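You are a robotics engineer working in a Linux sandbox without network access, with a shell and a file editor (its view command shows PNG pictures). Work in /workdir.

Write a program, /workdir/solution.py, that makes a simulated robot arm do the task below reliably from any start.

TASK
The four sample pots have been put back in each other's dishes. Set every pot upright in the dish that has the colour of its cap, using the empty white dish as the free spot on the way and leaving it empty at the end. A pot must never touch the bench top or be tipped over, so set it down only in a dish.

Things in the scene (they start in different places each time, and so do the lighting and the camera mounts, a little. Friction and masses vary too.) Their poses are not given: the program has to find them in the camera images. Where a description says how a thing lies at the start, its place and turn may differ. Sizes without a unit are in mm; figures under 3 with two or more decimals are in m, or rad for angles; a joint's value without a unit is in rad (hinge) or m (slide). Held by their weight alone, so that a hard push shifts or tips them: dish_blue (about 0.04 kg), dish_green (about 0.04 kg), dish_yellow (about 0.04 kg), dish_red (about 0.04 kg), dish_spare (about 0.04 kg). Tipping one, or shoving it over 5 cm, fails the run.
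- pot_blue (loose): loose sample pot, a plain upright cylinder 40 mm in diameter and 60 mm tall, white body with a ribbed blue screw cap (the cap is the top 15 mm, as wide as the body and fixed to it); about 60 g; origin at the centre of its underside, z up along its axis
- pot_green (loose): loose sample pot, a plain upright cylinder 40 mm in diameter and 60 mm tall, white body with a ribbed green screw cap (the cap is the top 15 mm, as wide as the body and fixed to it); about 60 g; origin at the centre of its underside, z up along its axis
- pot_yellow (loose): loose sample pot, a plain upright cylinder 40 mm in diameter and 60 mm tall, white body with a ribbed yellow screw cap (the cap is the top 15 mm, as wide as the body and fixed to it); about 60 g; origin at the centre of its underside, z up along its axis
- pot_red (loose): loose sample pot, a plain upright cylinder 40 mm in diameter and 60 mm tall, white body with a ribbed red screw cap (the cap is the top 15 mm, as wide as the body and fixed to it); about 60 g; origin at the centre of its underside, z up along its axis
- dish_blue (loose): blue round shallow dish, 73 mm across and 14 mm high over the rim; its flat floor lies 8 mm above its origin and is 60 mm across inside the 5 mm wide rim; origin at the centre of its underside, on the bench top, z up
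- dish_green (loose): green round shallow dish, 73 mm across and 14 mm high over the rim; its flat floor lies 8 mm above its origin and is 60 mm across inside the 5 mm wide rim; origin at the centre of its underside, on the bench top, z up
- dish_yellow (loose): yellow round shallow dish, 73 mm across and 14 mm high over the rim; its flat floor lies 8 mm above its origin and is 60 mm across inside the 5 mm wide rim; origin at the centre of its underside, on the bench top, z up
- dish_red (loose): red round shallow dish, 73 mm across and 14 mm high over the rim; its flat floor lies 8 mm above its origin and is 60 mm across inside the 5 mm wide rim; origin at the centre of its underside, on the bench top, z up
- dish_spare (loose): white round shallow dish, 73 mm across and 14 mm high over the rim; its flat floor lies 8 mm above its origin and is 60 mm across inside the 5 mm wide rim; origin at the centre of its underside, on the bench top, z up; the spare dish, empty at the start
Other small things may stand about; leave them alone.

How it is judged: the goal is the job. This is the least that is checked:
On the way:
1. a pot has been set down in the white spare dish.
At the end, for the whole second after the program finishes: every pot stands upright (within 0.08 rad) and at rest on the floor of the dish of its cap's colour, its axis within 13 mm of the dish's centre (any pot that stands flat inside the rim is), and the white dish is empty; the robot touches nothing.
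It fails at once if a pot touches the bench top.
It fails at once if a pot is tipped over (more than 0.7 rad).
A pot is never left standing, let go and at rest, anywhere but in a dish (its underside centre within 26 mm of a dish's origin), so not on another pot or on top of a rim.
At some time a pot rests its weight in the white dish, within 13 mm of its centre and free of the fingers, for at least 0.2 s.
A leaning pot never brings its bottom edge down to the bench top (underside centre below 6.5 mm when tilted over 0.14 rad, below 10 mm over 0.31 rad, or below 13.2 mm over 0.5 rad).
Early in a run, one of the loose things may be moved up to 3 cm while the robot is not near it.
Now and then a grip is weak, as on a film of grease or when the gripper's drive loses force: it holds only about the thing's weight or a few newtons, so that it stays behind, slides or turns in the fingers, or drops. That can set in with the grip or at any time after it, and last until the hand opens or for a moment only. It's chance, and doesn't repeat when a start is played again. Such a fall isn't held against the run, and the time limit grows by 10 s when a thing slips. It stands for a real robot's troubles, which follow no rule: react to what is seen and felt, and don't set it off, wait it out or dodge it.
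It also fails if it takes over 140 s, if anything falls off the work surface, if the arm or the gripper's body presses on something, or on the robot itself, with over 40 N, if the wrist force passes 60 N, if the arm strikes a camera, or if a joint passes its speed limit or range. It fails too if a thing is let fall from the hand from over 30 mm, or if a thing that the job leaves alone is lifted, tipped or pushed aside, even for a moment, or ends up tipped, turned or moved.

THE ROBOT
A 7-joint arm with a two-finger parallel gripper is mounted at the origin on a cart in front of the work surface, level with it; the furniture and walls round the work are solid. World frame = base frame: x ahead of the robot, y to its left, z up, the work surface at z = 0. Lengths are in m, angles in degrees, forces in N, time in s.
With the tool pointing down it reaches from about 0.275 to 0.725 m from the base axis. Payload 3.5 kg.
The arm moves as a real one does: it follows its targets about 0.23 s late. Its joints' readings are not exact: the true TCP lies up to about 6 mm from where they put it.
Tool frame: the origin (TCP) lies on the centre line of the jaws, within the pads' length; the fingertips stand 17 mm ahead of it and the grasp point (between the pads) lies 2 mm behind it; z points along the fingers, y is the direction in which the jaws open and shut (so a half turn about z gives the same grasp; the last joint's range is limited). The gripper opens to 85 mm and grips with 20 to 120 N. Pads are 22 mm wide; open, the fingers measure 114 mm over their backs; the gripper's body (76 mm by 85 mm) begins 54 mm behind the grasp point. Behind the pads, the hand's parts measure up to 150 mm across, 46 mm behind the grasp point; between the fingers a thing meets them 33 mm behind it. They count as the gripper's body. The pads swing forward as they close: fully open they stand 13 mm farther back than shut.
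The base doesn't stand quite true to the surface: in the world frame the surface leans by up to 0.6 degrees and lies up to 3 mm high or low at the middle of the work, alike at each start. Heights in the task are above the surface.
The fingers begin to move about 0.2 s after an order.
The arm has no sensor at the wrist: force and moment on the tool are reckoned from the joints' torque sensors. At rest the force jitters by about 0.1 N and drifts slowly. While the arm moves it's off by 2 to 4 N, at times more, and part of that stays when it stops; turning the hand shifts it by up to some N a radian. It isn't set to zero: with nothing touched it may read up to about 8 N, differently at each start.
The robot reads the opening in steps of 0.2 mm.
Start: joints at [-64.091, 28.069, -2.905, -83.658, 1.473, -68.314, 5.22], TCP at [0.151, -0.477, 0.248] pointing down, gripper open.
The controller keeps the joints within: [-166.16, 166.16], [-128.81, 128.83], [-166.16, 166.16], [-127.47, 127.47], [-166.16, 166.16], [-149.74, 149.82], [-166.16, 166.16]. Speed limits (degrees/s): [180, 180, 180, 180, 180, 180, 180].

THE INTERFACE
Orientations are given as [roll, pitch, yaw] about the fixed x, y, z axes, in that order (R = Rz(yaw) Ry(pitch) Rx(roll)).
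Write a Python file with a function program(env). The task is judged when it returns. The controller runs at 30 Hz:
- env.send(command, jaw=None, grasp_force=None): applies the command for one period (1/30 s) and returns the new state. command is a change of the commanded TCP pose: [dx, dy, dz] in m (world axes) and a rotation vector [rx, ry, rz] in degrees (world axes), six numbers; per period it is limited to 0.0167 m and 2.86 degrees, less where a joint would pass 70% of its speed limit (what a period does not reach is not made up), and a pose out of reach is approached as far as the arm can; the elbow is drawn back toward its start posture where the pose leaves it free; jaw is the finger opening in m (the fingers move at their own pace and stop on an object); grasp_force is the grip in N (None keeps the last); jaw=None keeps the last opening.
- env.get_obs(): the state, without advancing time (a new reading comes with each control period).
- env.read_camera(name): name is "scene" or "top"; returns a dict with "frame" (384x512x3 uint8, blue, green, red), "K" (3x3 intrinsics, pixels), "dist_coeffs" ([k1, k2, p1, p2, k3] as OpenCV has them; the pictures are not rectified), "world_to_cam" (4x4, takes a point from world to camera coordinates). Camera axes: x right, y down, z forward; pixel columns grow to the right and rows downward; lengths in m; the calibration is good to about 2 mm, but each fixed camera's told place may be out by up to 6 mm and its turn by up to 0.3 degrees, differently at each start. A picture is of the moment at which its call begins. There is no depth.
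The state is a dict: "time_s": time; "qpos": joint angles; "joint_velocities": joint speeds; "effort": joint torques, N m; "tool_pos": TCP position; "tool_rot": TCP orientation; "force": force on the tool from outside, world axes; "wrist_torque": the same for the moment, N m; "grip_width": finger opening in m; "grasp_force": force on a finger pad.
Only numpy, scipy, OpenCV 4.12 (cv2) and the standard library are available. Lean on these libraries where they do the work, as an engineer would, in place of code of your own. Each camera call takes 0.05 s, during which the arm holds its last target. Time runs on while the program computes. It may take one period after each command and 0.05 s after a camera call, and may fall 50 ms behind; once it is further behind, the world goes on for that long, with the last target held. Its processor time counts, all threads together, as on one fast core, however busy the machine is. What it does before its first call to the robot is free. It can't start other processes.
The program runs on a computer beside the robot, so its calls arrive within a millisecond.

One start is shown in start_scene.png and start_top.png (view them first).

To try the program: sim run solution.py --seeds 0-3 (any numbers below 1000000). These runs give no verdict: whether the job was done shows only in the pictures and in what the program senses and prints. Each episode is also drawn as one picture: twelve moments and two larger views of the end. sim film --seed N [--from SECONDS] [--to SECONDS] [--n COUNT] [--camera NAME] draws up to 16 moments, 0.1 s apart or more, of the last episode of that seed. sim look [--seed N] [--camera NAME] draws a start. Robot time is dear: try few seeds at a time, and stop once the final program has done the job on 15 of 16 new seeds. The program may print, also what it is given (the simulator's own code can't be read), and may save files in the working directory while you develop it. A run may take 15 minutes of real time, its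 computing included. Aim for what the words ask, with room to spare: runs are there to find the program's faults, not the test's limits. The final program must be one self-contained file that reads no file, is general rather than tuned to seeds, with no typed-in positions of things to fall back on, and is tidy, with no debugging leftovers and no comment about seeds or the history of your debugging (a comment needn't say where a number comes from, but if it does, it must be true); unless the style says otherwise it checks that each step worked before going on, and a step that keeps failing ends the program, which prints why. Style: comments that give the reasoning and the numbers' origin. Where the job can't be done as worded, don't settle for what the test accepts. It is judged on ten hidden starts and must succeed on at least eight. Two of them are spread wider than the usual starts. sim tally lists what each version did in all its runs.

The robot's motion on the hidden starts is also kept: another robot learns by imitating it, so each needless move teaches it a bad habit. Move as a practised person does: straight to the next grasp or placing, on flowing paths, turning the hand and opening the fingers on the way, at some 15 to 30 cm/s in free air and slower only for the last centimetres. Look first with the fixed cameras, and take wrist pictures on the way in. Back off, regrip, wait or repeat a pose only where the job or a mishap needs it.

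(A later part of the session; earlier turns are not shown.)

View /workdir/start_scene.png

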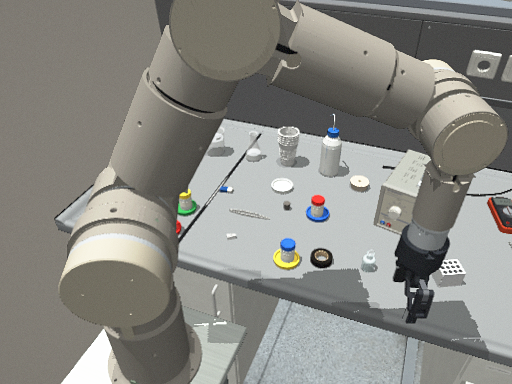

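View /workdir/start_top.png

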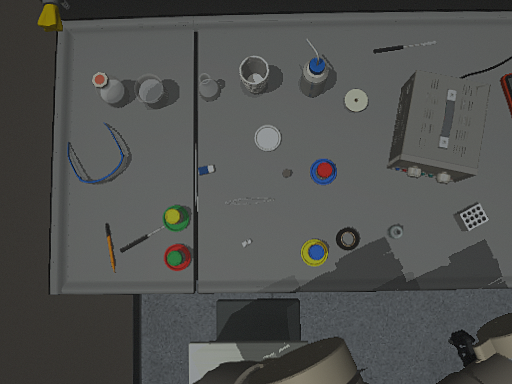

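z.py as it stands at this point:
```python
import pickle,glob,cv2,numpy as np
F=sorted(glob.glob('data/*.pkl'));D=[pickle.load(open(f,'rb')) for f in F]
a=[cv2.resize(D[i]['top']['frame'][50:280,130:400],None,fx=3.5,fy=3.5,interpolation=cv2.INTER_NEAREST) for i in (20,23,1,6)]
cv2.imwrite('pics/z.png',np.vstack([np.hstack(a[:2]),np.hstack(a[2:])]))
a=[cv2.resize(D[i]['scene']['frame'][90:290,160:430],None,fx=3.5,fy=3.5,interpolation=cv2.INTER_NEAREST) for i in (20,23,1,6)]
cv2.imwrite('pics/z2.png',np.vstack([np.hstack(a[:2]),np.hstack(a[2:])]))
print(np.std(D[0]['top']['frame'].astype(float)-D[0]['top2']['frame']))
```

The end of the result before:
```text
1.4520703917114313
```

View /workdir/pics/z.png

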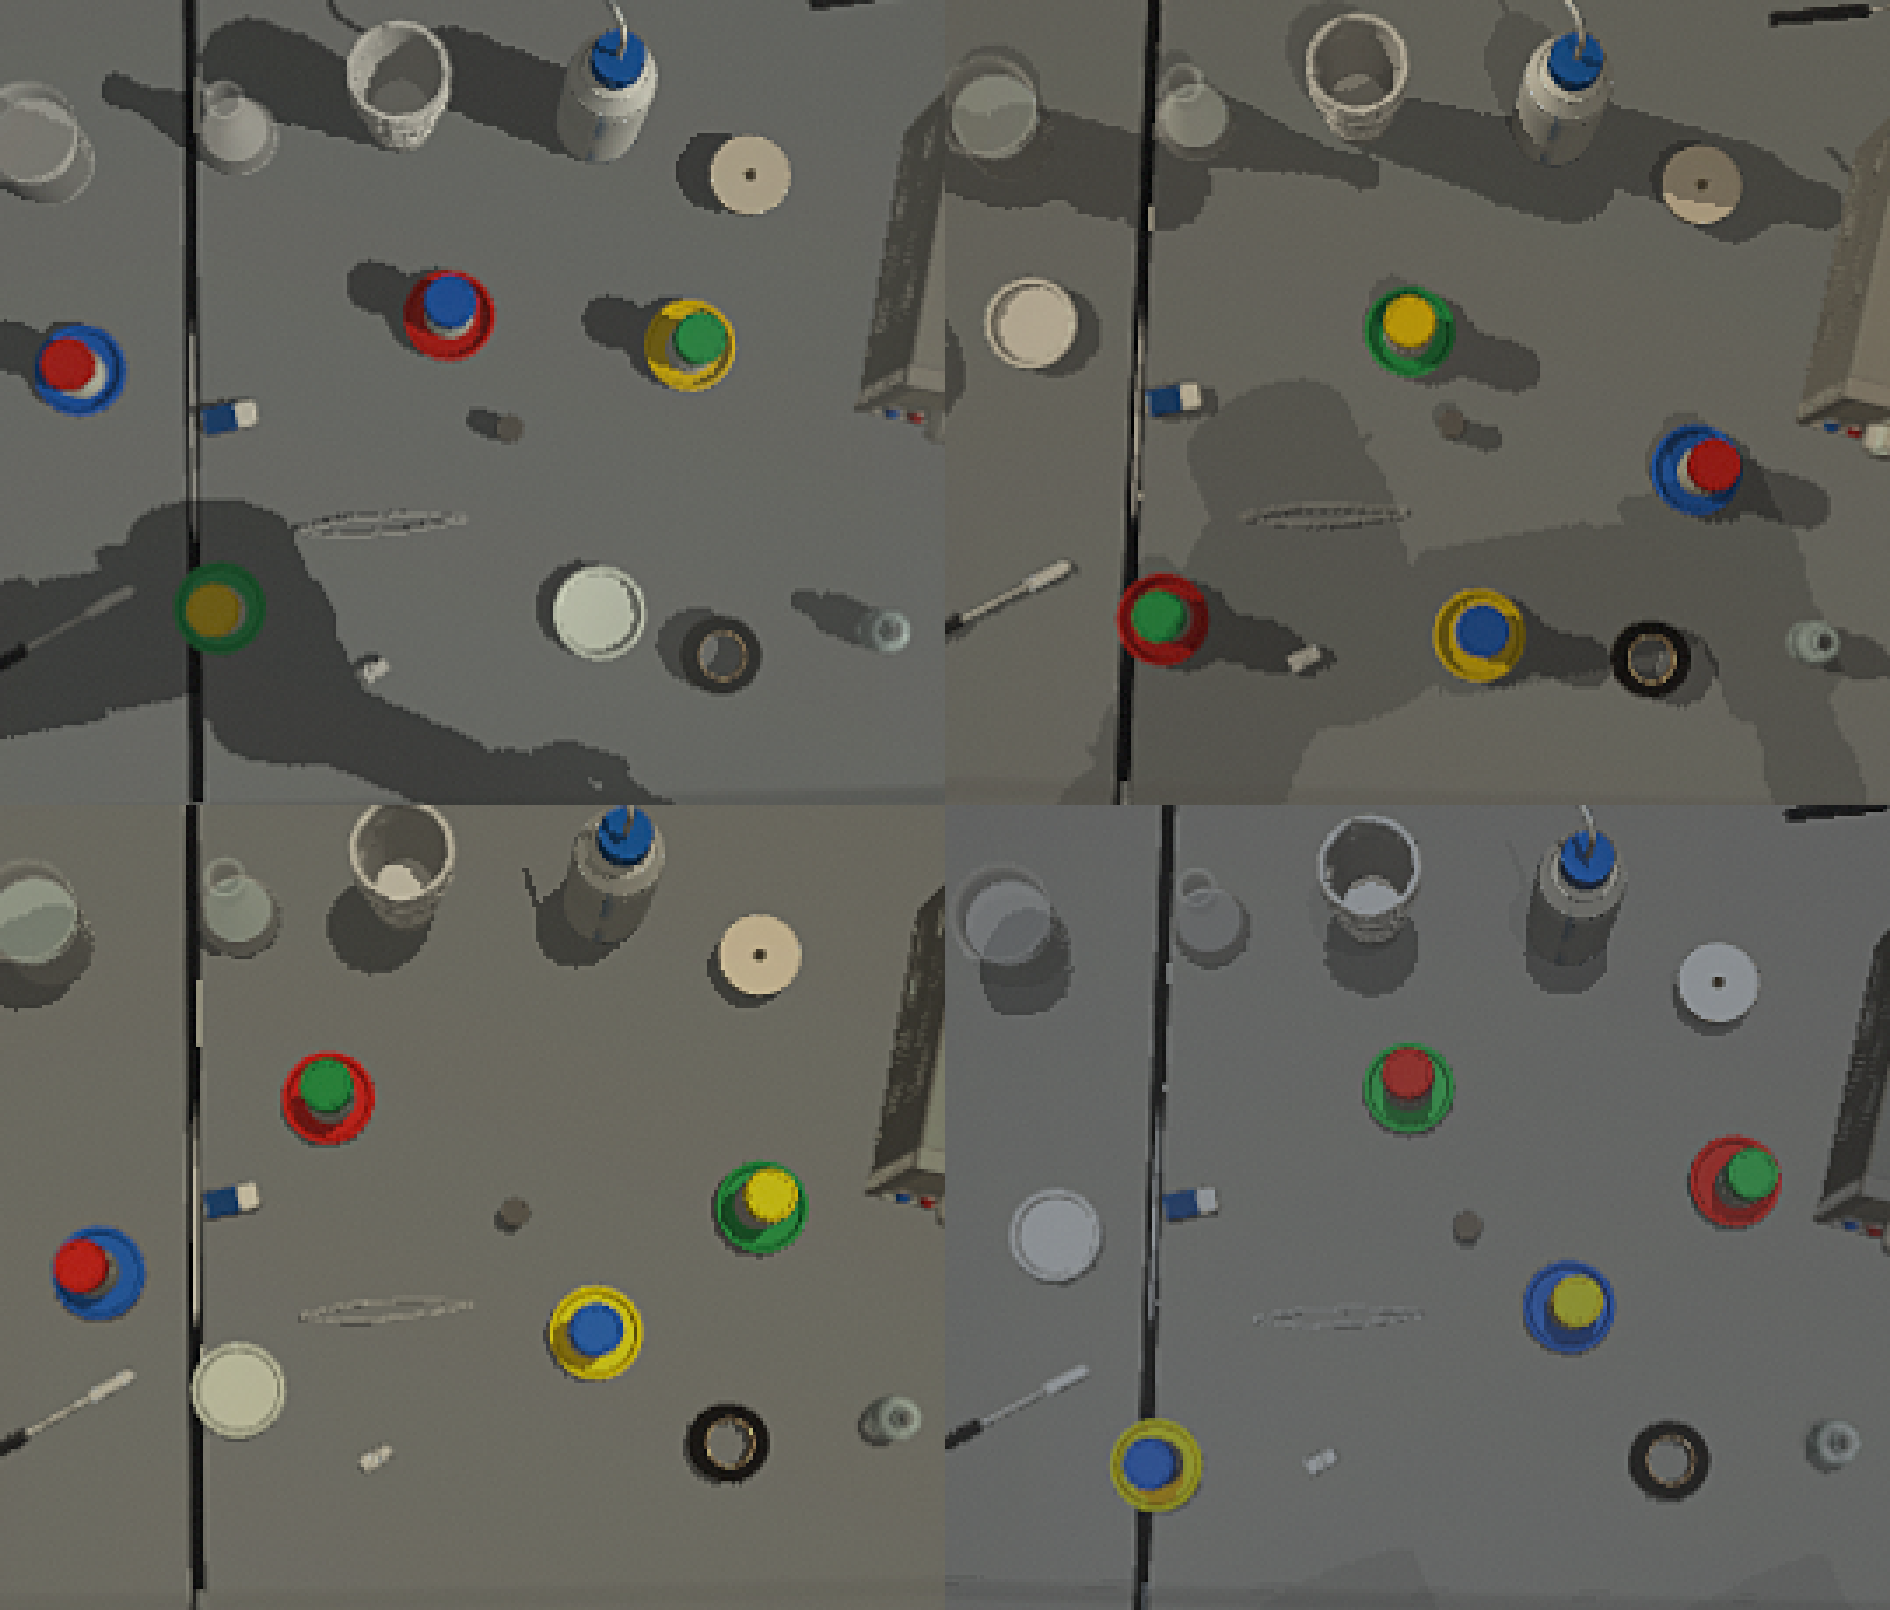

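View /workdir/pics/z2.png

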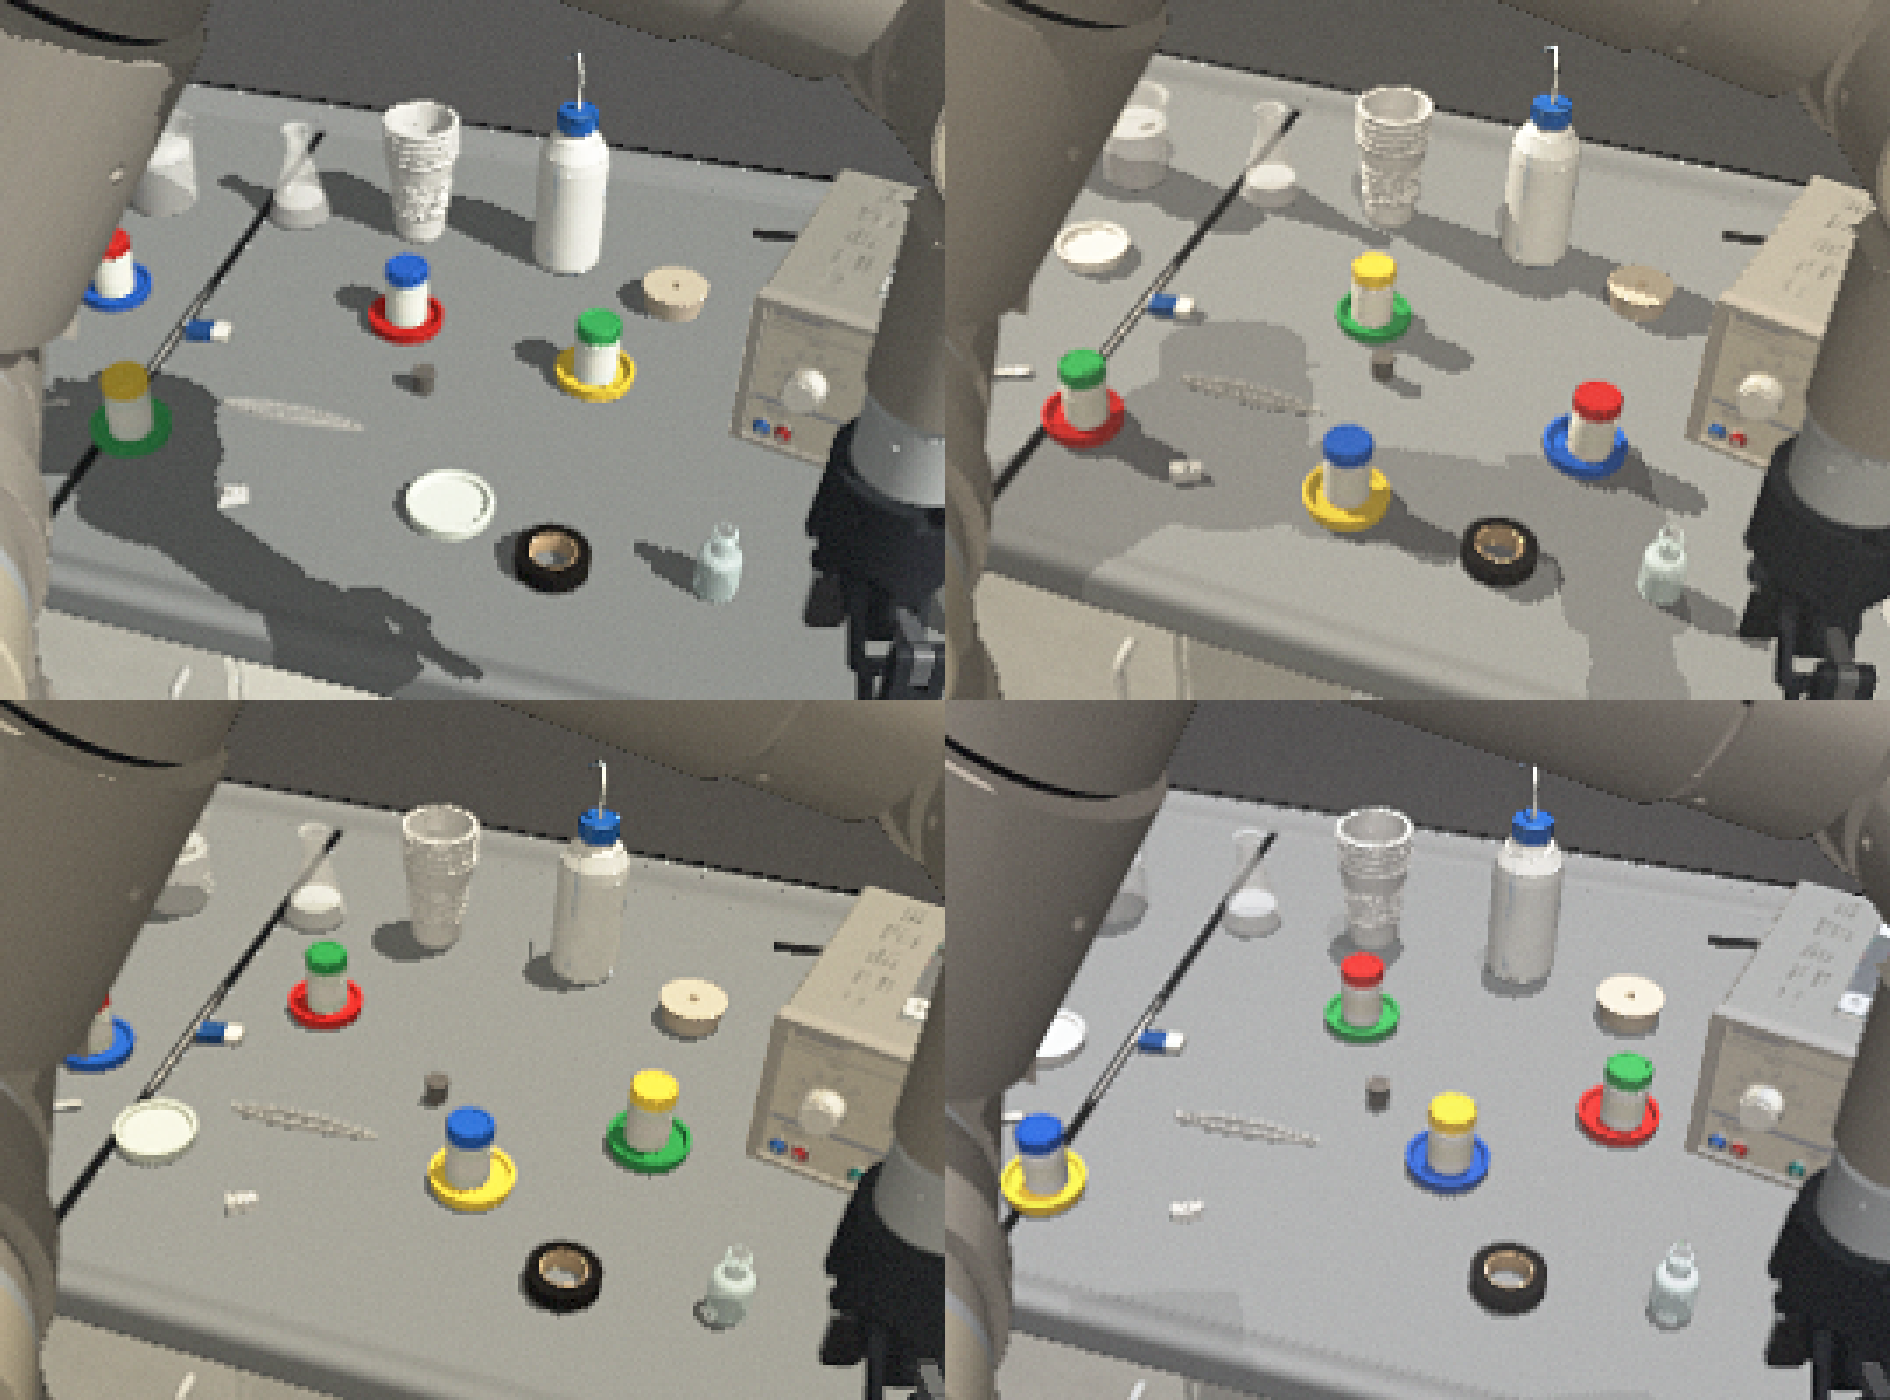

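```bash
cd /workdir; cat > vis.py <<'E'
import cv2, numpy as np
COLOURS=("blue","green","yellow","red")
DISH=(0.0365,0.004,0.014); CAP=(0.020,0.053,0.068)
ANG=np.linspace(0,2*np.pi,48,endpoint=False)
RING=np.c_[np.cos(ANG),np.sin(ANG)]
class View:
    def __init__(s,shot):
        s.img=shot['frame'].astype(np.float32); s.K=np.asarray(shot['K'],float); s.dist=np.asarray(shot['dist_coeffs'],float)
        T=np.asarray(shot['world_to_cam'],float); s.R=T[:3,:3]; s.t=T[:3,3]; s.rvec=cv2.Rodrigues(s.R)[0]; s.eye=-s.R.T@s.t
        s.maps={}
    def project(s,P): return cv2.projectPoints(np.asarray(P,float).reshape(-1,3),s.rvec,s.t,s.K,s.dist)[0].reshape(-1,2)
    def to_plane(s,uv,z):
        n=cv2.undistortPoints(np.asarray(uv,float).reshape(-1,1,2),s.K,s.dist).reshape(-1,2)
        d=np.c_[n,np.ones(len(n))]@s.R
        return (s.eye+d*((z-s.eye[2])/d[:,2:]))[:,:2]
    def strength(s,c):
        if c not in s.maps:
            b,g,r=cv2.split(s.img)
            if c=='white': m=np.log(np.minimum(np.minimum(b,g),r)+5)
            else:
                lead={'blue':lambda:b-np.maximum(g,r),'green':lambda:g-np.maximum(b,r),'red':lambda:r-np.maximum(g,b),'yellow':lambda:np.minimum(r,g)-b-np.abs(r-g)}[c]()
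                m=np.maximum(lead,0)/(np.maximum(np.maximum(b,g),r)+10)
            s.maps[c]=m
        return s.maps[c]
    def outline(s,xy,shape,lift=0):
        r,z0,z1=shape
        P=s.project(np.vstack([np.c_[xy+r*RING,np.full(len(RING),z+lift)] for z in(z0,z1)]))
        h=cv2.convexHull(P.astype(np.float32))[:,0].astype(float); h=np.vstack([h,h[:1]])
        a=np.r_[0,np.cumsum(np.linalg.norm(np.diff(h,axis=0),axis=1))]; u=ANG/(2*np.pi)*a[-1]
        p=np.c_[np.interp(u,a,h[:,0]),np.interp(u,a,h[:,1])]
        t=np.roll(p,-1,0)-np.roll(p,1,0); n=np.c_[t[:,1],-t[:,0]]/np.linalg.norm(t,axis=1)[:,None]
        return p,n*np.sign(np.sum(n*(p-p.mean(0))))
    def fit(s,c,shape,xy,search,lift=0):
        m=s.strength(c); xy=np.asarray(xy,float); z=(shape[1]+shape[2])/2+lift
        samp=lambda q: cv2.remap(m,q.astype(np.float32),None,cv2.INTER_LINEAR)
        p,n=s.outline(xy,shape,lift)
        k=int(search*s.K[0,0]/np.linalg.norm(s.eye-np.r_[xy,z]))+1
        g=np.mgrid[-k:k+1,-k:k+1].reshape(2,-1).T
        sc=np.clip(samp(g[:,None]+(p-1.5*n))-samp(g[:,None]+(p+1.5*n)),-.1,.25).mean(1)
        for it in range(2):
            sh=g[np.argmax(sc)].astype(float) if it==0 else sh
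            xy=s.to_plane(s.project(np.r_[xy,z])+sh,z)[0]
            p,n=s.outline(xy,shape,lift)
            off=np.arange(-3,3.01,.25)
            pr=samp(p[:,None]+off[:,None]*n[:,None])
            d=pr[:,:-4]-pr[:,4:]
            w=np.maximum(d-.5*d.max(1,keepdims=True),0)+1e-9
            e=(w*off[2:-2]).sum(1)/w.sum(1)
            ok=pr[:,2:7].mean(1)-pr[:,-7:-2].mean(1)>.12
            A=np.c_[n,np.ones(len(n))]; x=np.zeros(3)
            for _ in range(6):
                W=ok/(1+((e-A@x)/.4)**2)
                x=np.linalg.solve(A.T@(A*W[:,None])+np.diag([.01,.01,2.]),A.T@(W*e))
            sh=x[:2]
        xy=s.to_plane(s.project(np.r_[xy,z])+sh,z)[0]
        good=ok&(np.abs(e-A@x)<.7)
        return xy,good.mean(),x[2]
def find_dish(v,c):
    m=v.strength(c)
    p,n=v.outline(np.array([.5,0]),DISH); r=np.linalg.norm(p-p.mean(0),axis=1).mean()
    k=int(r+4); d=np.hypot(*np.mgrid[-k:k+1,-k:k+1])
    a=(abs(d-r+1.5)<1)*1.; b=(abs(d-r-1.5)<1)*1.
    resp=cv2.filter2D(m,-1,a/a.sum()-b/b.sum())
    pk=np.argwhere((resp==cv2.dilate(resp,np.ones((15,15))))&(resp>.08))
    pk=sorted(pk,key=lambda q:-resp[tuple(q)])[:8]
    out=[v.fit(c,DISH,v.to_plane(q[::-1],.01)[0],.005)+(resp[tuple(q)],) for q in pk]
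    return sorted(out,key=lambda o:-o[1])
E
cat > t1.py <<'E'
import pickle,glob,time
from vis import *
np.set_printoptions(precision=1,suppress=True,linewidth=200)
F=sorted(glob.glob('data/*.pkl'));D=[pickle.load(open(f,'rb')) for f in F]
ALL=[];dots=[]
for i,d in enumerate(D):
    t=time.time();v=View(d['top']);w=View(d['scene']);s='';dd={}
    for c in COLOURS+('white',):
        o=find_dish(v,c);dd[c]=o[0][0];ALL.append(o[0][0])
        s+=' %s %.2f %+.1f'%(c[0],o[0][1],o[0][2])+(' (2nd %.2f %+.1f %s)'%(o[1][1],o[1][2],o[1][0]*100) if len(o)>1 and o[1][1]>.5 else '')
    print(i,s,'%.3f'%(time.time()-t))
    s='';s2=''
    for c in dd:
        x,q,b=w.fit(c,DISH,dd[c],.03)
        if q>.55: s2+=' %s%.2f%+.1f'%((x-dd[c])*1e3,q,b)
    for c in COLOURS:
        o=max([v.fit(c,CAP,dd[k],.015)+(k,) for k in COLOURS if k!=c],key=lambda o:o[1])
        x,q,b=w.fit(c,CAP,o[0],.03)
        s+=' %s>%s %s %.2f %+.1f'%(c[0],o[3][0],(o[0]-dd[o[3]])*1e3,o[1],o[2])
        if q>.55: s2+=' c%s%.2f%+.1f'%((x-o[0])*1e3,q,b)
    print('   ',s);print('   ',s2)
    x=v.fit('white',(.031,.02,.022),[.695,-.305],.03); y=w.fit('white',(.031,.001,.022),x[0],.03);dots.append(np.r_[x[0],y[0]]*1e3)
A=np.array(ALL);print(A.min(0)*1e3,A.max(0)*1e3,np.sort(np.hypot(*A.T))[[0,-1]]*1e3)
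dots=np.array(dots);print(dots.mean(0),dots.std(0));print((dots-dots.mean(0)).T)
np.save('all.npy',A)
E
python3 t1.py
```

```text
0  b 1.00 -0.2 g 1.00 -0.2 y 1.00 -0.3 r 0.85 -0.2 (2nd 0.85 -0.1 [65.6 19.8]) w 0.27 +0.2 0.567
     b>r [ 2.8 -4.4] 0.98 -0.4 g>y [-1.1 -1.4] 1.00 -0.4 y>g [1.6 0.1] 0.98 -0.2 r>b [-2.1  0.7] 1.00 -0.3
     [-4.1 -1.3]0.75-0.1 [-3.8 -1.2]0.77-0.1 [-3.2 -0.8]0.75+0.0 [-3.7 -1.7]0.77+0.0 c[-1.1 -0.4]1.00-0.3 c[-1.8 -0.6]1.00-0.3 c[-2.8 -0.9]1.00-0.3 c[-2.2 -0.4]1.00-0.3
1  b 0.81 -0.3 g 0.98 -0.3 y 1.00 -0.3 r 1.00 -0.3 w 0.94 -0.2 0.488
     b>y [-0.5  4.2] 1.00 -0.4 g>r [-0.9 -2.3] 1.00 -0.5 y>g [2.4 2.9] 0.98 -0.2 r>b [0.6 2.4] 1.00 -0.4
     [ 6.9 -4.6]0.58+0.0 [ 8.2 -4.9]0.79-0.1 [ 7.4 -5.6]0.73-0.1 [ 7.9 -5.4]0.79-0.0 [11.3 -3.2]0.90-0.7 c[ 8.7 -5.9]1.00-0.5 c[ 9.9 -4.5]1.00-0.4 c[ 8.6 -5.7]1.00-0.3
2  b 0.96 -0.2 g 1.00 -0.2 y 0.85 -0.3 r 1.00 -0.1 (2nd 0.81 -0.1 [ 61.  -27.7]) w 1.00 -0.1 0.364
     b>y [-2.4 -2.7] 1.00 -0.3 g>r [-2.   0.9] 1.00 -0.4 y>g [-1.5  0.5] 1.00 -0.1 r>b [ 3.2 -1.2] 1.00 -0.4
     [-7.2  5.1]0.75-0.1 [-8.   3.4]0.75-0.2 [-6.5  7. ]0.77-0.1 [-6.8  4.7]0.79-0.2 c[-4.7  6.3]1.00-0.5 c[-5.6  5. ]1.00-0.4 c[-6.5  3.7]0.96-0.4 c[-4.8  5.7]1.00-0.5
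3  b 0.83 -0.2 g 0.83 -0.3 y 1.00 -0.2 r 1.00 -0.2 (2nd 1.00 +0.0 [ 44.9 -12.7]) w 0.31 +0.3 0.346
     b>y [-1.1 -0.9] 1.00 -0.4 g>r [-0.3 -2.2] 1.00 -0.4 y>b [ 0.7 -2.3] 1.00 -0.4 r>b [ 0.5 -2.4] 1.00 -0.1
     [3.6 8.7]0.77-0.2 [2.  7.4]0.79-0.2 [-0.2  5.9]0.73-0.2 c[1.7 6.9]1.00-0.4 c[0.9 6.5]1.00-0.4 c[4.1 8.2]1.00-0.4
4  b 1.00 -0.3 g 1.00 -0.3 y 1.00 -0.4 r 1.00 -0.2 w 0.27 +0.1 0.364
     b>r [-2.3 -2.4] 1.00 -0.4 g>y [-4.7 -1.6] 1.00 -0.4 y>g [0.9 2.7] 1.00 -0.4 r>b [-3. -3.] 1.00 -0.4
     [5.1 2.3]0.77-0.2 [3.7 3.2]0.75-0.2 c[1.2 1.1]0.65-0.6 c[4.8 3.3]1.00-0.5 c[5.8 2. ]1.00-0.5
5  b 1.00 -0.3 g 0.96 -0.3 y 1.00 -0.4 r 0.96 -0.4 w 0.23 +0.0 0.354
     b>y [-3.5  0.1] 1.00 -0.4 g>r [ 2.3 -2.9] 1.00 -0.5 y>b [-0.6 -3.9] 1.00 -0.5 r>g [-1.4 -3.6] 1.00 -0.4
     [3.2 2.2]0.77-0.2 [0.1 1. ]0.71-0.1 [11.2  2.1]0.79-0.5 c[7.9 1.1]1.00-0.4 c[3.7 2.8]0.98-0.3 c[1.1 1.8]1.00-0.4
6  b 1.00 -0.2 g 0.92 -0.2 y 1.00 -0.3 r 0.85 -0.2 w 0.27 -0.1 0.359
     b>y [ 1.5 -2.7] 1.00 -0.4 g>r [-3.1 -2.7] 1.00 -0.4 y>b [-0.6 -1.5] 1.00 -0.5 r>g [-0.7  0.7] 1.00 -0.4
     [8.1 8. ]0.77-0.1 [9.2 8.4]0.77-0.1 [8.8 9.6]0.75-0.4 [9.6 8.6]0.77+0.0 c[6.9 9.4]0.98-0.4 c[11.1  8.2]1.00-0.4 c[9.8 8.1]0.96-0.4 c[12.1  8.9]1.00-0.2
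7  b 0.90 -0.3 g 0.96 -0.3 y 0.98 -0.3 r 1.00 -0.2 w 0.21 -0.2 0.344
     b>y [-4.1 -1.4] 1.00 -0.5 g>r [-2.2  3.3] 1.00 -0.3 y>b [-2.3  1.3] 1.00 -0.6 r>g [1.5 2.8] 1.00 -0.3
     [-5.4 -1.5]0.77-0.2 [-6.5  1.2]0.75-0.1 [-1.8  1.5]0.79-0.4 [-6.   0.8]0.81-0.2 c[-4.2  0.4]1.00-0.5 c[-5.   0.3]1.00-0.4 c[-2.8 -1. ]1.00-0.4 c[-5.   0.4]1.00-0.3
8  b 0.85 -0.3 g 0.79 -0.2 y 0.88 -0.3 r 0.98 -0.3 w 0.29 -0.2 0.345
     b>r [-1.4  1.6] 1.00 -0.3 g>y [-0.4 -5.1] 1.00 -0.3 y>b [-0.6 -1. ] 1.00 -0.6 r>g [3.2 1.7] 1.00 -0.4
     [-3.6  4.5]0.77-0.0 [-2.2  4.3]0.69-0.1 [-6.2  3. ]0.62-0.2 c[-4.8  4.3]0.98-0.4 c[-1.1  3.9]1.00-0.4 c[-0.3  5.5]1.00-0.4
9  b 1.00 -0.3 g 0.90 -0.3 y 1.00 -0.2 r 1.00 -0.2 w 0.25 +0.0 0.335
     b>r [-0.9  1.2] 1.00 -0.3 g>y [-4.5  0.7] 1.00 -0.3 y>g [-1.5  0.6] 1.00 -0.5 r>b [ 3.3 -0.8] 1.00 -0.3
     [11.5  2.9]0.67-0.1 [12.9  3.7]0.75-0.0 c[14.9  4.1]1.00-0.5 c[13.4  3.7]1.00-0.2
10  b 1.00 -0.2 g 0.96 -0.2 y 0.83 -0.3 r 1.00 -0.2 w 1.00 -0.3 0.334
     b>y [1.7 3.3] 1.00 -0.5 g>r [ 1.2 -1.1] 1.00 -0.5 y>b [-1.1  3.2] 1.00 -0.4 r>g [3.2 1. ] 1.00 -0.3
     [8.2 1.2]0.73-0.2 [9.3 4.9]0.60-0.0 [6.7 1.6]0.79-0.1 [16.4  3.7]0.98-0.5 c[7.6 1.5]1.00-0.4 c[9.3 1.7]1.00-0.3 c[8.1 3.6]0.60-0.4
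11  b 0.88 -0.2 g 0.94 -0.2 y 1.00 -0.2 r 0.92 -0.4 w 1.00 -0.2 0.361
     b>y [-0.7 -0.6] 1.00 -0.4 g>r [-3.4  1.2] 1.00 -0.4 y>b [1.5 3.3] 1.00 -0.5 r>g [2.7 1.4] 1.00 -0.4
     [-0.9  0.2]0.73-0.0 [0.8 1.4]0.77-0.1 [0.5 0.1]0.71-0.1 [3.5 1.2]0.88-0.5 c[1.9 0.1]1.00-0.4 c[0.6 0.9]1.00-0.3 c[2.8 1.2]1.00-0.4
12  b 1.00 -0.1 g 1.00 -0.2 y 1.00 -0.2 r 1.00 -0.2 (2nd 0.60 -0.1 [46.8 15. ]) w 1.00 -0.3 0.371
     b>r [-3.7  2.2] 0.98 -0.4 g>y [-2.4  3. ] 1.00 -0.4 y>b [-0.8  2.6] 1.00 -0.4 r>g [-1.7  3.7] 1.00 -0.3
     [-1.2 -0.8]0.79-0.1 [-1.  -0.5]0.77-0.2 [-2.7 -1. ]0.73-0.1 [ 0.4 -0.2]0.81-0.0 [4.8 2.5]0.83-0.5 c[2.5 0.5]1.00-0.4 c[-1.6 -0. ]1.00-0.4 c[-1.6 -1.1]1.00-0.4 c[1.3 0.2]1.00-0.3
13  b 0.90 -0.3 g 0.92 -0.3 y 1.00 -0.3 r 1.00 -0.3 w 0.25 +0.0 0.435
     b>y [-6.2  1.2] 1.00 -0.4 g>r [-1.5 -2.1] 1.00 -0.3 y>b [-3.7 -0.2] 1.00 -0.6 r>g [ 4.5 -1.1] 1.00 -0.4
     [ 4.  -4.5]0.79-0.4 [ 6.2 -4.9]0.75-0.2 [ 8.  -3.6]0.79-0.4 c[ 6.6 -5.4]1.00-0.4 c[ 5.3 -4.4]1.00-0.4 c[ 1.8 -5.4]0.69-0.4
14  b 1.00 -0.3 g 1.00 -0.1 y 0.83 -0.4 r 0.85 -0.2 (2nd 0.77 -0.0 [53.9 31. ]) w 1.00 -0.2 0.358
     b>r [-3.3  2.7] 1.00 -0.4 g>y [-0.8  0.3] 1.00 -0.4 y>b [-4.   2.3] 1.00 -0.5 r>b [-3.9  2.5] 1.00 -0.1
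     [6.9 2.2]0.75-0.1 [5.1 1.8]0.77-0.1 [12.   4.5]1.00-0.6 c[8. 2.]0.98-0.3
15  b 0.79 -0.3 g 1.00 -0.2 y 1.00 -0.3 r 1.00 -0.3 w 0.25 +0.2 0.350
     b>r [ 0.8 -1. ] 1.00 -0.4 g>y [-1.9 -3.3] 1.00 -0.4 y>g [-3.1 -0.9] 1.00 -0.4 r>b [ 1.9 -1. ] 1.00 -0.5
     [ 1.5 -6.3]0.77-0.2 [ 4.8 -5.7]0.79-0.3 c[ 3.8 -6.3]1.00-0.5 c[ 2.7 -5.8]1.00-0.4
16  b 0.81 -0.3 g 1.00 -0.2 y 0.98 -0.3 r 1.00 -0.2 w 0.29 +0.2 0.356
     b>r [-1.6 -0.7] 1.00 -0.3 g>y [ 0.4 -2.8] 1.00 -0.4 y>g [-4.5 -0.3] 1.00 -0.2 r>b [2. 1.] 1.00 -0.4
     [5.9 8.2]0.79-0.2 [7.9 8.5]0.75-0.3 [5.9 8.3]0.79-0.1 c[7.2 8.7]1.00-0.4 c[6.7 7.5]1.00-0.5 c[7.4 9. ]0.98-0.3
17  b 0.81 -0.3 g 1.00 -0.2 y 1.00 -0.3 r 1.00 -0.2 w 0.42 -0.8 0.315
     b>y [0.4 0.7] 1.00 -0.5 g>r [-0.1  2.5] 1.00 -0.4 y>g [-0.   1.5] 1.00 -0.4 r>b [1.7 3.4] 0.98 -0.3
     [7.3 3.6]0.75-0.1 [9.9 3.4]0.79-0.1 [11.1  3.8]0.67-0.1 [9.5 4.2]0.81-0.0 c[12.6  3.5]1.00-0.4 c[11.4  4.9]1.00-0.3 c[11.   3.9]1.00-0.4 c[9.4 4.9]0.96-0.3
18  b 0.96 -0.2 g 1.00 -0.2 y 0.83 -0.3 r 0.88 -0.3 (2nd 0.77 -0.1 [69.6 -2.7]) w 1.00 -0.4 0.336
     b>y [2.6 2.1] 1.00 -0.5 g>r [-1.4 -1.2] 1.00 -0.5 y>g [ 4.2 -1.4] 1.00 -0.1 r>b [ 2.2 -2.3] 1.00 -0.4
     [ 0.9 -7.7]0.79-0.2 [ 1.4 -7.9]0.79-0.2 [ 7.1 -6.4]0.77-0.5 [ 7.  -7.3]0.94-0.6 c[ 5.  -7.4]1.00-0.4 c[ 0.3 -8. ]1.00-0.4 c[ 1.4 -7.1]1.00-0.4
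19  b 1.00 -0.2 g 0.81 -0.4 y 1.00 -0.3 r 1.00 -0.3 (2nd 0.77 -0.1 [48.8 14.5]) w 1.00 -0.3 0.341
     b>r [3.4 1.2] 1.00 -0.4 g>y [1.  1.9] 1.00 -0.4 y>b [2.4 3.2] 1.00 -0.4 r>g [ 0.9 -0. ] 1.00 -0.5
     [-11.5  -4.6]0.79-0.3 [-12.8  -5.4]0.81-0.2 [-10.9  -3.8]0.79-0.2 [-6.7 -2.6]1.00-0.7 c[-9.9 -3.8]1.00-0.5 c[-12.5  -5.2]1.00-0.5 c[-12.1  -4.7]0.98-0.4
20  b 0.96 -0.3 g 1.00 -0.2 y 1.00 -0.3 r 1.00 -0.2 (2nd 0.85 -0.1 [ 66.4 -26.1]) w 0.75 -0.0 0.366
     b>r [1.2 0.1] 1.00 -0.3 g>y [-3.2  0.5] 1.00 -0.4 y>g [-2.5 -0.5] 0.98 -0.1 r>b [-3.3 -0.6] 1.00 -0.4
     [8.5 2.8]0.60-0.2 [6.7 3. ]0.79+0.0 [9.6 4.1]0.77+0.0 [10.1  3.6]0.77+0.0 [10.1  4.4]0.81-0.2 c[12.6  4.5]1.00-0.3 c[12.   3.9]1.00-0.3 c[7.9 3.4]0.96-0.2
21  b 1.00 -0.2 g 0.98 -0.2 y 0.85 -0.2 r 1.00 -0.2 w 0.88 -0.1 0.327
     b>r [-0.4  2.2] 1.00 -0.4 g>y [ 3.1 -2.5] 1.00 -0.4 y>b [-3.5  1.1] 1.00 -0.4 r>g [-1.7  0.3] 1.00 -0.2
     [ 8.  -1.1]0.79-0.1 [13.2  4.2]0.75-0.2 [10.1  1.1]0.79-0.1 [11.8  1.7]0.85-0.5 c[12.3  2.1]1.00-0.3 c[11.3  3.3]1.00-0.4 c[ 8.9 -1.2]1.00-0.4 c[7.2 1.2]0.62-0.5
22  b 0.81 -0.2 g 1.00 -0.1 y 1.00 -0.2 r 1.00 -0.2 w 0.33 -0.1 0.358
     b>y [2.9 1.9] 1.00 -0.3 g>r [-1.9  3.1] 1.00 -0.3 y>b [0.9 0.5] 1.00 -0.6 r>g [-3.   2.1] 1.00 -0.3
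     [-8.2  0.2]0.75-0.1 [-2.6  3.2]0.79-0.5 [-6.3  3.4]0.71-0.3 c[-6.9  1.1]1.00-0.5 c[-6.4  2.7]1.00-0.4 c[-7.1  0.2]0.98-0.4
23  b 0.81 -0.3 g 1.00 -0.2 y 1.00 -0.2 r 1.00 -0.2 (2nd 1.00 +0.0 [ 43.7 -13.8]) w 0.90 -0.3 0.336
     b>y [2.3 1.2] 1.00 -0.3 g>r [ 1.3 -3.4] 1.00 -0.4 y>g [-1.2  1.9] 0.98 -0.1 r>b [-2.3 -3.2] 1.00 -0.3
     [1.7 4.8]0.77-0.1 [1.5 5.4]0.75-0.1 [0.1 3.8]0.75-0.1 [-1.5  3.5]0.79-0.1 [ 7.5 10.7]0.81-0.5 c[1.4 3.9]1.00-0.5 c[0.1 4.6]1.00-0.4 c[2.3 5.2]1.00-0.4 c[4.  4.3]1.00-0.3
[  77.1 -762.8] [857.  500.4] [ 158.  1129.8]
[ 709.5 -298.2  714.1 -308. ] [24.5 12.8 23.  28.6]
[[-17.2  13.5 -37.4  -8.8  23.   15.6  -2.7 -50.1  21.6  23.6  21.3 -40.7  17.8  22.6 -28.5  22.2  18.5  14.  -20.2  -3.2 -45.1  -0.7  25.5  15.3]
 [-12.2   5.8  22.1   4.1   3.6   6.5 -13.4   6.2  -0.5  -1.9   8.6   4.9  -4.6  -3.8 -19.7   4.4 -13.8  23.2 -23.2  -7.2  27.    4.4  -2.5 -18.3]
 [ -5.5   5.1  -2.3   4.6   7.1   8.  -54.6  -1.7  -4.5  11.8   9.  -57.7   3.5   5.1  27.7   0.9  14.9  54.8  19.3  -6.7 -32.3  14.7 -12.1  -9. ]
 [-13.1 -22.7   8.4 -14.2  24.4  45.4 -38.6 -10.8  19.6  -1.3  -4.5  40.6   7.9  17.4 -33.3 -13.5 -35.2  69.  -43.7   2.5  35.2   2.3  -2.3 -39.5]]
```

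```bash
cd /workdir; python3 - <<'E'
s=open('vis.py').read()
s=s.replace("'green':lambda:g-np.maximum(b,r),'red':lambda:r-np.maximum(g,b)","'green':lambda:g-np.maximum(b,2*r-b),'red':lambda:r-np.maximum(b,2*g-b)")
s=s[:s.index('def find_dish')]+'''def find_dish(v,c):
    m=v.strength(c)
    p,n=v.outline(np.array([.5,0]),DISH); p=p-v.project([.5,0,.009])
    sh=lambda d: np.roll(m,-np.rint(d[::-1]).astype(int),(0,1))
    resp=sum(np.clip(sh(a-1.5*b)-sh(a+1.5*b),-.1,.25) for a,b in zip(p[::3],n[::3]))/16
    pk=np.argwhere((resp==cv2.dilate(resp,np.ones((15,15))))&(resp>.1))
    pk=sorted(pk,key=lambda q:-resp[tuple(q)])[:8]
    out=[v.fit(c,DISH,v.to_plane(q[::-1],.01)[0],.005)+(resp[tuple(q)],) for q in pk]
    return sorted(out,key=lambda o:-o[1])
'''
open('vis.py','w').write("import cv2;cv2.setNumThreads(1)\n"+s)
E
sed -i 's/\[.695,-.305\],.03)/[.73,-.295],.03)/' t1.py;  python3 t1.py | grep -v '^  '; python3 t1.py | tail -5
```

```text
0  b 1.00 -0.2 (2nd 1.00 -0.2 [46.7  7.4]) g 0.98 -0.2 y 1.00 -0.3 (2nd 1.00 -0.3 [65.5 19.8]) r 0.85 -0.2 w 1.00 -0.2 (2nd 0.92 -0.9 [84.5 26.1]) 0.120
1  b 0.81 -0.3 g 0.90 -0.3 y 1.00 -0.3 (2nd 1.00 -0.3 [ 50.3 -16.3]) r 1.00 -0.3 (2nd 1.00 -0.3 [69.  4.]) w 0.94 -0.2 (2nd 0.88 -0.9 [83.8 38.1]) 0.110
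2  b 0.96 -0.2 (2nd 0.96 -0.2 [62.1  2. ]) g 1.00 -0.2 (2nd 1.00 -0.2 [44.7 12.6]) y 0.85 -0.3 r 1.00 -0.2 (2nd 1.00 -0.2 [46.1 -9.6]) w 1.00 -0.1 (2nd 1.00 -0.1 [52.7 23.3]) 0.107
3  b 0.83 -0.2 g 0.81 -0.3 y 1.00 -0.2 (2nd 1.00 -0.2 [ 44.9 -12.8]) r 1.00 -0.2 (2nd 1.00 -0.2 [50.2 12.9]) w 0.90 -0.3 (2nd 0.90 -0.8 [83.9 25.7]) 0.115
4  b 1.00 -0.3 (2nd 1.00 -0.3 [ 54.2 -16.3]) g 1.00 -0.3 (2nd 1.00 -0.3 [65. -2.]) y 1.00 -0.4 (2nd 1.00 -0.4 [63.6 22.5]) r 1.00 -0.3 (2nd 1.00 -0.3 [43.7 16.8]) w 0.92 -0.3 (2nd 0.69 -1.0 [84.3 37.1]) 0.128
5  b 1.00 -0.3 (2nd 1.00 -0.3 [62.7  2. ]) g 0.96 -0.3 (2nd 0.96 -0.3 [48.5 14.1]) y 1.00 -0.4 (2nd 1.00 -0.4 [ 59.3 -25.1]) r 0.90 -0.4 w 0.90 -0.2 (2nd 0.67 -0.9 [83.4 26.1]) 0.118
6  b 1.00 -0.2 (2nd 1.00 -0.2 [ 54.1 -19.3]) g 0.92 -0.2 y 1.00 -0.3 (2nd 1.00 -0.3 [40.9 12.7]) r 0.83 -0.2 w 1.00 -0.3 (2nd 0.69 -0.9 [84.  26.2]) 0.120
7  b 0.90 -0.3 g 0.96 -0.3 y 0.98 -0.3 (2nd 0.98 -0.3 [46.7 14.8]) r 1.00 -0.2 (2nd 1.00 -0.2 [ 51.1 -17.5]) w 0.98 -0.2 (2nd 0.79 -0.9 [84.1 26.4]) 0.112
8  b 0.85 -0.3 g 0.79 -0.2 (2nd 0.79 -0.2 [69.9  6.1]) y 0.88 -0.3 r 1.00 -0.3 (2nd 1.00 -0.3 [43.8 14.4]) w 0.92 -0.1 (2nd 0.81 -1.0 [85.2 37.6]) 0.118
9  b 1.00 -0.3 (2nd 1.00 -0.3 [ 50.5 -14.9]) g 0.88 -0.4 y 1.00 -0.2 (2nd 1.00 -0.2 [43.3 16.5]) r 1.00 -0.3 (2nd 1.00 -0.3 [68.6 -7.4]) w 0.90 -0.3 (2nd 0.83 -0.9 [84.4 37.1]) 0.109
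10  b 1.00 -0.2 (2nd 1.00 -0.2 [ 54.6 -19.8]) g 0.96 -0.2 (2nd 0.96 -0.2 [43.9 17.5]) y 0.83 -0.3 r 1.00 -0.2 (2nd 1.00 -0.2 [ 41.4 -17.3]) w 1.00 -0.3 (2nd 0.90 -0.9 [84.4 37.6]) 0.117
11  b 0.88 -0.2 g 0.94 -0.2 y 1.00 -0.2 (2nd 1.00 -0.2 [ 40.  -15.4]) r 0.88 -0.4 w 1.00 -0.2 (2nd 0.90 -1.0 [83.1 26.1]) 0.108
12  b 1.00 -0.1 (2nd 1.00 -0.1 [ 45.1 -13.7]) g 1.00 -0.2 (2nd 1.00 -0.2 [65.1  2.8]) y 1.00 -0.2 r 1.00 -0.2 (2nd 1.00 -0.2 [ 71.5 -10.4]) w 1.00 -0.3 (2nd 1.00 -0.3 [62.4 20.5]) 0.119
13  b 0.90 -0.3 g 0.90 -0.3 y 1.00 -0.3 (2nd 1.00 -0.3 [ 63.9 -17.4]) r 1.00 -0.3 (2nd 1.00 -0.3 [71.  -2.4]) w 1.00 -0.2 (2nd 0.77 -0.9 [84.5 37.7]) 0.095
14  b 1.00 -0.3 g 1.00 -0.1 (2nd 1.00 -0.1 [ 44.5 -10.3]) y 0.83 -0.4 r 0.88 -0.3 w 1.00 -0.2 (2nd 1.00 -0.2 [60.6 -1.5]) 0.092
15  b 0.79 -0.3 g 1.00 -0.2 (2nd 1.00 -0.2 [ 48.8 -14.3]) y 1.00 -0.3 r 1.00 -0.4 w 0.90 -0.3 (2nd 0.71 -0.9 [83.9 26.7]) 0.086
16  b 0.81 -0.3 (2nd 0.81 -0.3 [59.9 22.4]) g 1.00 -0.2 (2nd 1.00 -0.2 [ 51.7 -15.4]) y 0.98 -0.3 (2nd 0.98 -0.3 [44.7 10.5]) r 1.00 -0.2 (2nd 1.00 -0.2 [ 67.7 -17.3]) w 0.98 -0.2 (2nd 0.77 -0.9 [84.  36.9]) 0.116
17  b 0.81 -0.3 (2nd 0.81 -0.3 [70.  12.1]) g 1.00 -0.3 (2nd 1.00 -0.3 [ 54.5 -18.8]) y 1.00 -0.3 (2nd 1.00 -0.3 [ 53.7 -29.4]) r 1.00 -0.2 (2nd 1.00 -0.2 [67.3 -4.3]) w 0.92 -1.0 (2nd 0.88 -0.3 [43.2 20.6]) 0.106
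18  b 0.96 -0.2 (2nd 0.96 -0.2 [46.4 13.5]) g 1.00 -0.2 (2nd 1.00 -0.2 [ 46.4 -10.2]) y 0.83 -0.3 r 0.83 -0.4 w 1.00 -0.4 (2nd 0.88 -0.9 [84.5 37.8]) 0.099
19  b 1.00 -0.2 (2nd 1.00 -0.2 [45.8 -5.9]) g 0.81 -0.4 y 1.00 -0.3 (2nd 1.00 -0.3 [48.7 14.4]) r 1.00 -0.3 (2nd 1.00 -0.3 [ 56.4 -19.3]) w 1.00 -0.3 (2nd 1.00 -0.3 [71.2  3.5]) 0.094
20  b 0.96 -0.3 g 1.00 -0.2 (2nd 1.00 -0.2 [46.4 11.2]) y 1.00 -0.3 r 1.00 -0.2 (2nd 1.00 -0.2 [69.1 -7.1]) w 0.75 -0.0 (2nd 0.65 -0.2 [84.2 37. ]) 0.096
21  b 1.00 -0.2 (2nd 1.00 -0.2 [ 52.1 -28.9]) g 1.00 -0.2 y 0.85 -0.2 r 1.00 -0.2 (2nd 1.00 -0.2 [70.4 -4.7]) w 0.88 -0.1 (2nd 0.79 -0.8 [85.  38.3]) 0.106
22  b 0.81 -0.2 g 1.00 -0.1 (2nd 1.00 -0.1 [43.8  8.8]) y 1.00 -0.2 (2nd 1.00 -0.2 [ 41.9 -11.8]) r 1.00 -0.2 (2nd 1.00 -0.2 [ 54.2 -26.7]) w 0.92 -0.2 (2nd 0.83 -0.8 [83.9 26. ]) 0.125
23  b 0.81 -0.3 g 1.00 -0.3 (2nd 1.00 -0.3 [67.6 -7.9]) y 1.00 -0.2 (2nd 1.00 -0.2 [ 43.7 -13.8]) r 0.98 -0.3 (2nd 0.98 -0.3 [44.4 10.9]) w 0.90 -0.3 (2nd 0.90 -0.3 [67.5 22.1]) 0.111
[ 363.3 -334.5] [833.8 309.3] [421.2 874.7]
[ 737.  -285.4  727.5 -293.2] [10.2 18.9 24.4 29.3]
[[ -0.6 -13.6   4.    1.   -5.8  -3.1 -34.7   4.4  -1.9   3.1   1.9  22.2   4.4   0.3   1.7  -0.8  -2.6  -2.2   3.7   4.   -9.    0.5   4.4  18.8]
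 [-21.4 -14.6 -48.  -21.3   3.3  18.8 -11.5  12.4 -28.6   6.2  10.4 -35.3   7.4   5.4  16.6   4.4   6.7  22.4   5.6  11.8  28.6  14.3  12.8  -6.4]
 [-17.9 -20.8 -10.2 -10.9  -8.   -6.7  -9.  -12.8  -2.1  -2.   -6.5  70.3  -9.3  -8.7  -5.2 -13.6 -15.5  41.6 -10.5  44.3 -40.8   0.9  41.7  11.7]
 [-29.7   3.8 -47.1 -11.8  -2.   28.4 -22.3  -0.2 -52.9 -11.9 -13.3  -9.7  -9.6  -3.5  -2.6 -12.1 -11.4  54.3 -20.7  56.8  46.4 -11.3  48.2  34.2]]
[ 737.  -285.4  727.5 -293.2] [10.2 18.9 24.4 29.3]
[[ -0.6 -13.6   4.    1.   -5.8  -3.1 -34.7   4.4  -1.9   3.1   1.9  22.2   4.4   0.3   1.7  -0.8  -2.6  -2.2   3.7   4.   -9.    0.5   4.4  18.8]
 [-21.4 -14.6 -48.  -21.3   3.3  18.8 -11.5  12.4 -28.6   6.2  10.4 -35.3   7.4   5.4  16.6   4.4   6.7  22.4   5.6  11.8  28.6  14.3  12.8  -6.4]
 [-17.9 -20.8 -10.2 -10.9  -8.   -6.7  -9.  -12.8  -2.1  -2.   -6.5  70.3  -9.3  -8.7  -5.2 -13.6 -15.5  41.6 -10.5  44.3 -40.8   0.9  41.7  11.7]
 [-29.7   3.8 -47.1 -11.8  -2.   28.4 -22.3  -0.2 -52.9 -11.9 -13.3  -9.7  -9.6  -3.5  -2.6 -12.1 -11.4  54.3 -20.7  56.8  46.4 -11.3  48.2  34.2]]
```

```bash
cd /workdir; cat > t2.py <<'E'
import pickle,glob,time
from vis import *
np.set_printoptions(precision=1,suppress=True,linewidth=200)
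F=sorted(glob.glob('data/*.pkl'));D=[pickle.load(open(f,'rb')) for f in F]
X,Y=np.meshgrid(np.arange(1.0,.2,-.001),np.arange(.5,-.7,-.001),indexing='ij')
def rect(v,z): return cv2.remap(v.img,v.project(np.c_[X.ravel(),Y.ravel(),np.full(X.size,z)]).reshape(*X.shape,2).astype(np.float32),None,cv2.INTER_CUBIC)
R=[rect(View(d['top']),0) for d in D]
out=[]
for r in R:
    g=lambda a:cv2.cvtColor(a,cv2.COLOR_BGR2GRAY)
    o=[]
    for (x,y) in((.76,-.29),(.42,-.36),(.62,.40)):
        i,j=int((1-x)*1e3),int((.5-y)*1e3)
        s=cv2.matchTemplate(g(r)[i-70:i+70,j-70:j+70],g(R[3])[i-50:i+50,j-50:j+50],cv2.TM_CCOEFF_NORMED)
        o+=list(np.unravel_index(s.argmax(),s.shape))
    out.append(o)
out=np.array(out,float);out-=out.mean(0);print(out.T,out.std(0))
im=np.clip(R[6]*1.5,0,255).astype(np.uint8)
for x,y in np.load('all.npy'): cv2.circle(im,(int((.5-y)*1e3),int((1-x)*1e3)),4,(255,0,255),-1)
for x in range(0,800,100): cv2.line(im,(0,x),(1200,x),(0,255,255),1);cv2.putText(im,'%.1f'%(1-x/1e3),(0,x+12),0,.5,(0,255,255))
for y in range(0,1200,100): cv2.line(im,(y,0),(y,800),(0,255,255),1);cv2.putText(im,'%.1f'%(.5-y/1e3),(y,790),0,.5,(0,255,255))
cv2.imwrite('pics/z.png',im)
E
python3 t2.py
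```

View /workdir/pics/z.png

```text
[[ -2.9   5.1  -5.9  -0.9   2.1   8.1  -1.9  -2.9  -6.9   0.1   1.1   7.1  -4.9   1.1   0.1   0.1   2.1   6.1  -0.9  -3.9   1.1  -5.9   2.1   0.1]
 [  2.9  -7.1  -0.1   5.9   0.9  -0.1   2.9   0.9  -1.1   3.9  -2.1   1.9  -1.1  -2.1  -6.1  -3.1   5.9  -2.1  -6.1  -8.1   7.9  -4.1   3.9   5.9]
 [ -5.4   2.6  -7.4  -2.4  -2.4   3.6  -2.4  -5.4  -9.4  -1.4  -2.4  16.6  -5.4  -2.4  17.6  -1.4   2.6   5.6  -4.4  -8.4  -0.4  -5.4  -0.4  17.6]
 [  0.9  -6.1   5.9   8.9  -0.1  -2.1   3.9   1.9  -1.1   3.9  -2.1  10.9  -0.1  -3.1 -11.1  -2.1   6.9  -2.1  -5.1  -6.1   8.9  -2.1   2.9 -11.1]
 [ -6.3   8.7  -3.3   0.7  -0.3   4.7   3.7   0.7   1.7  -1.3  -0.3   5.7  -4.3  -1.3  -0.3   1.7   6.7   9.7  -4.3  -2.3  -8.3  -2.3  -1.3  -7.3]
 [  6.1  -9.9  16.1   7.1   4.1   3.1   0.1   0.1   3.1   6.1  -1.9   6.1  -1.9  -2.9  -1.9  -2.9   4.1  -3.9   1.1  -5.9 -12.9 -12.9   7.1  -7.9]] [4.  4.3 7.5 5.7 4.6 6.8]
```

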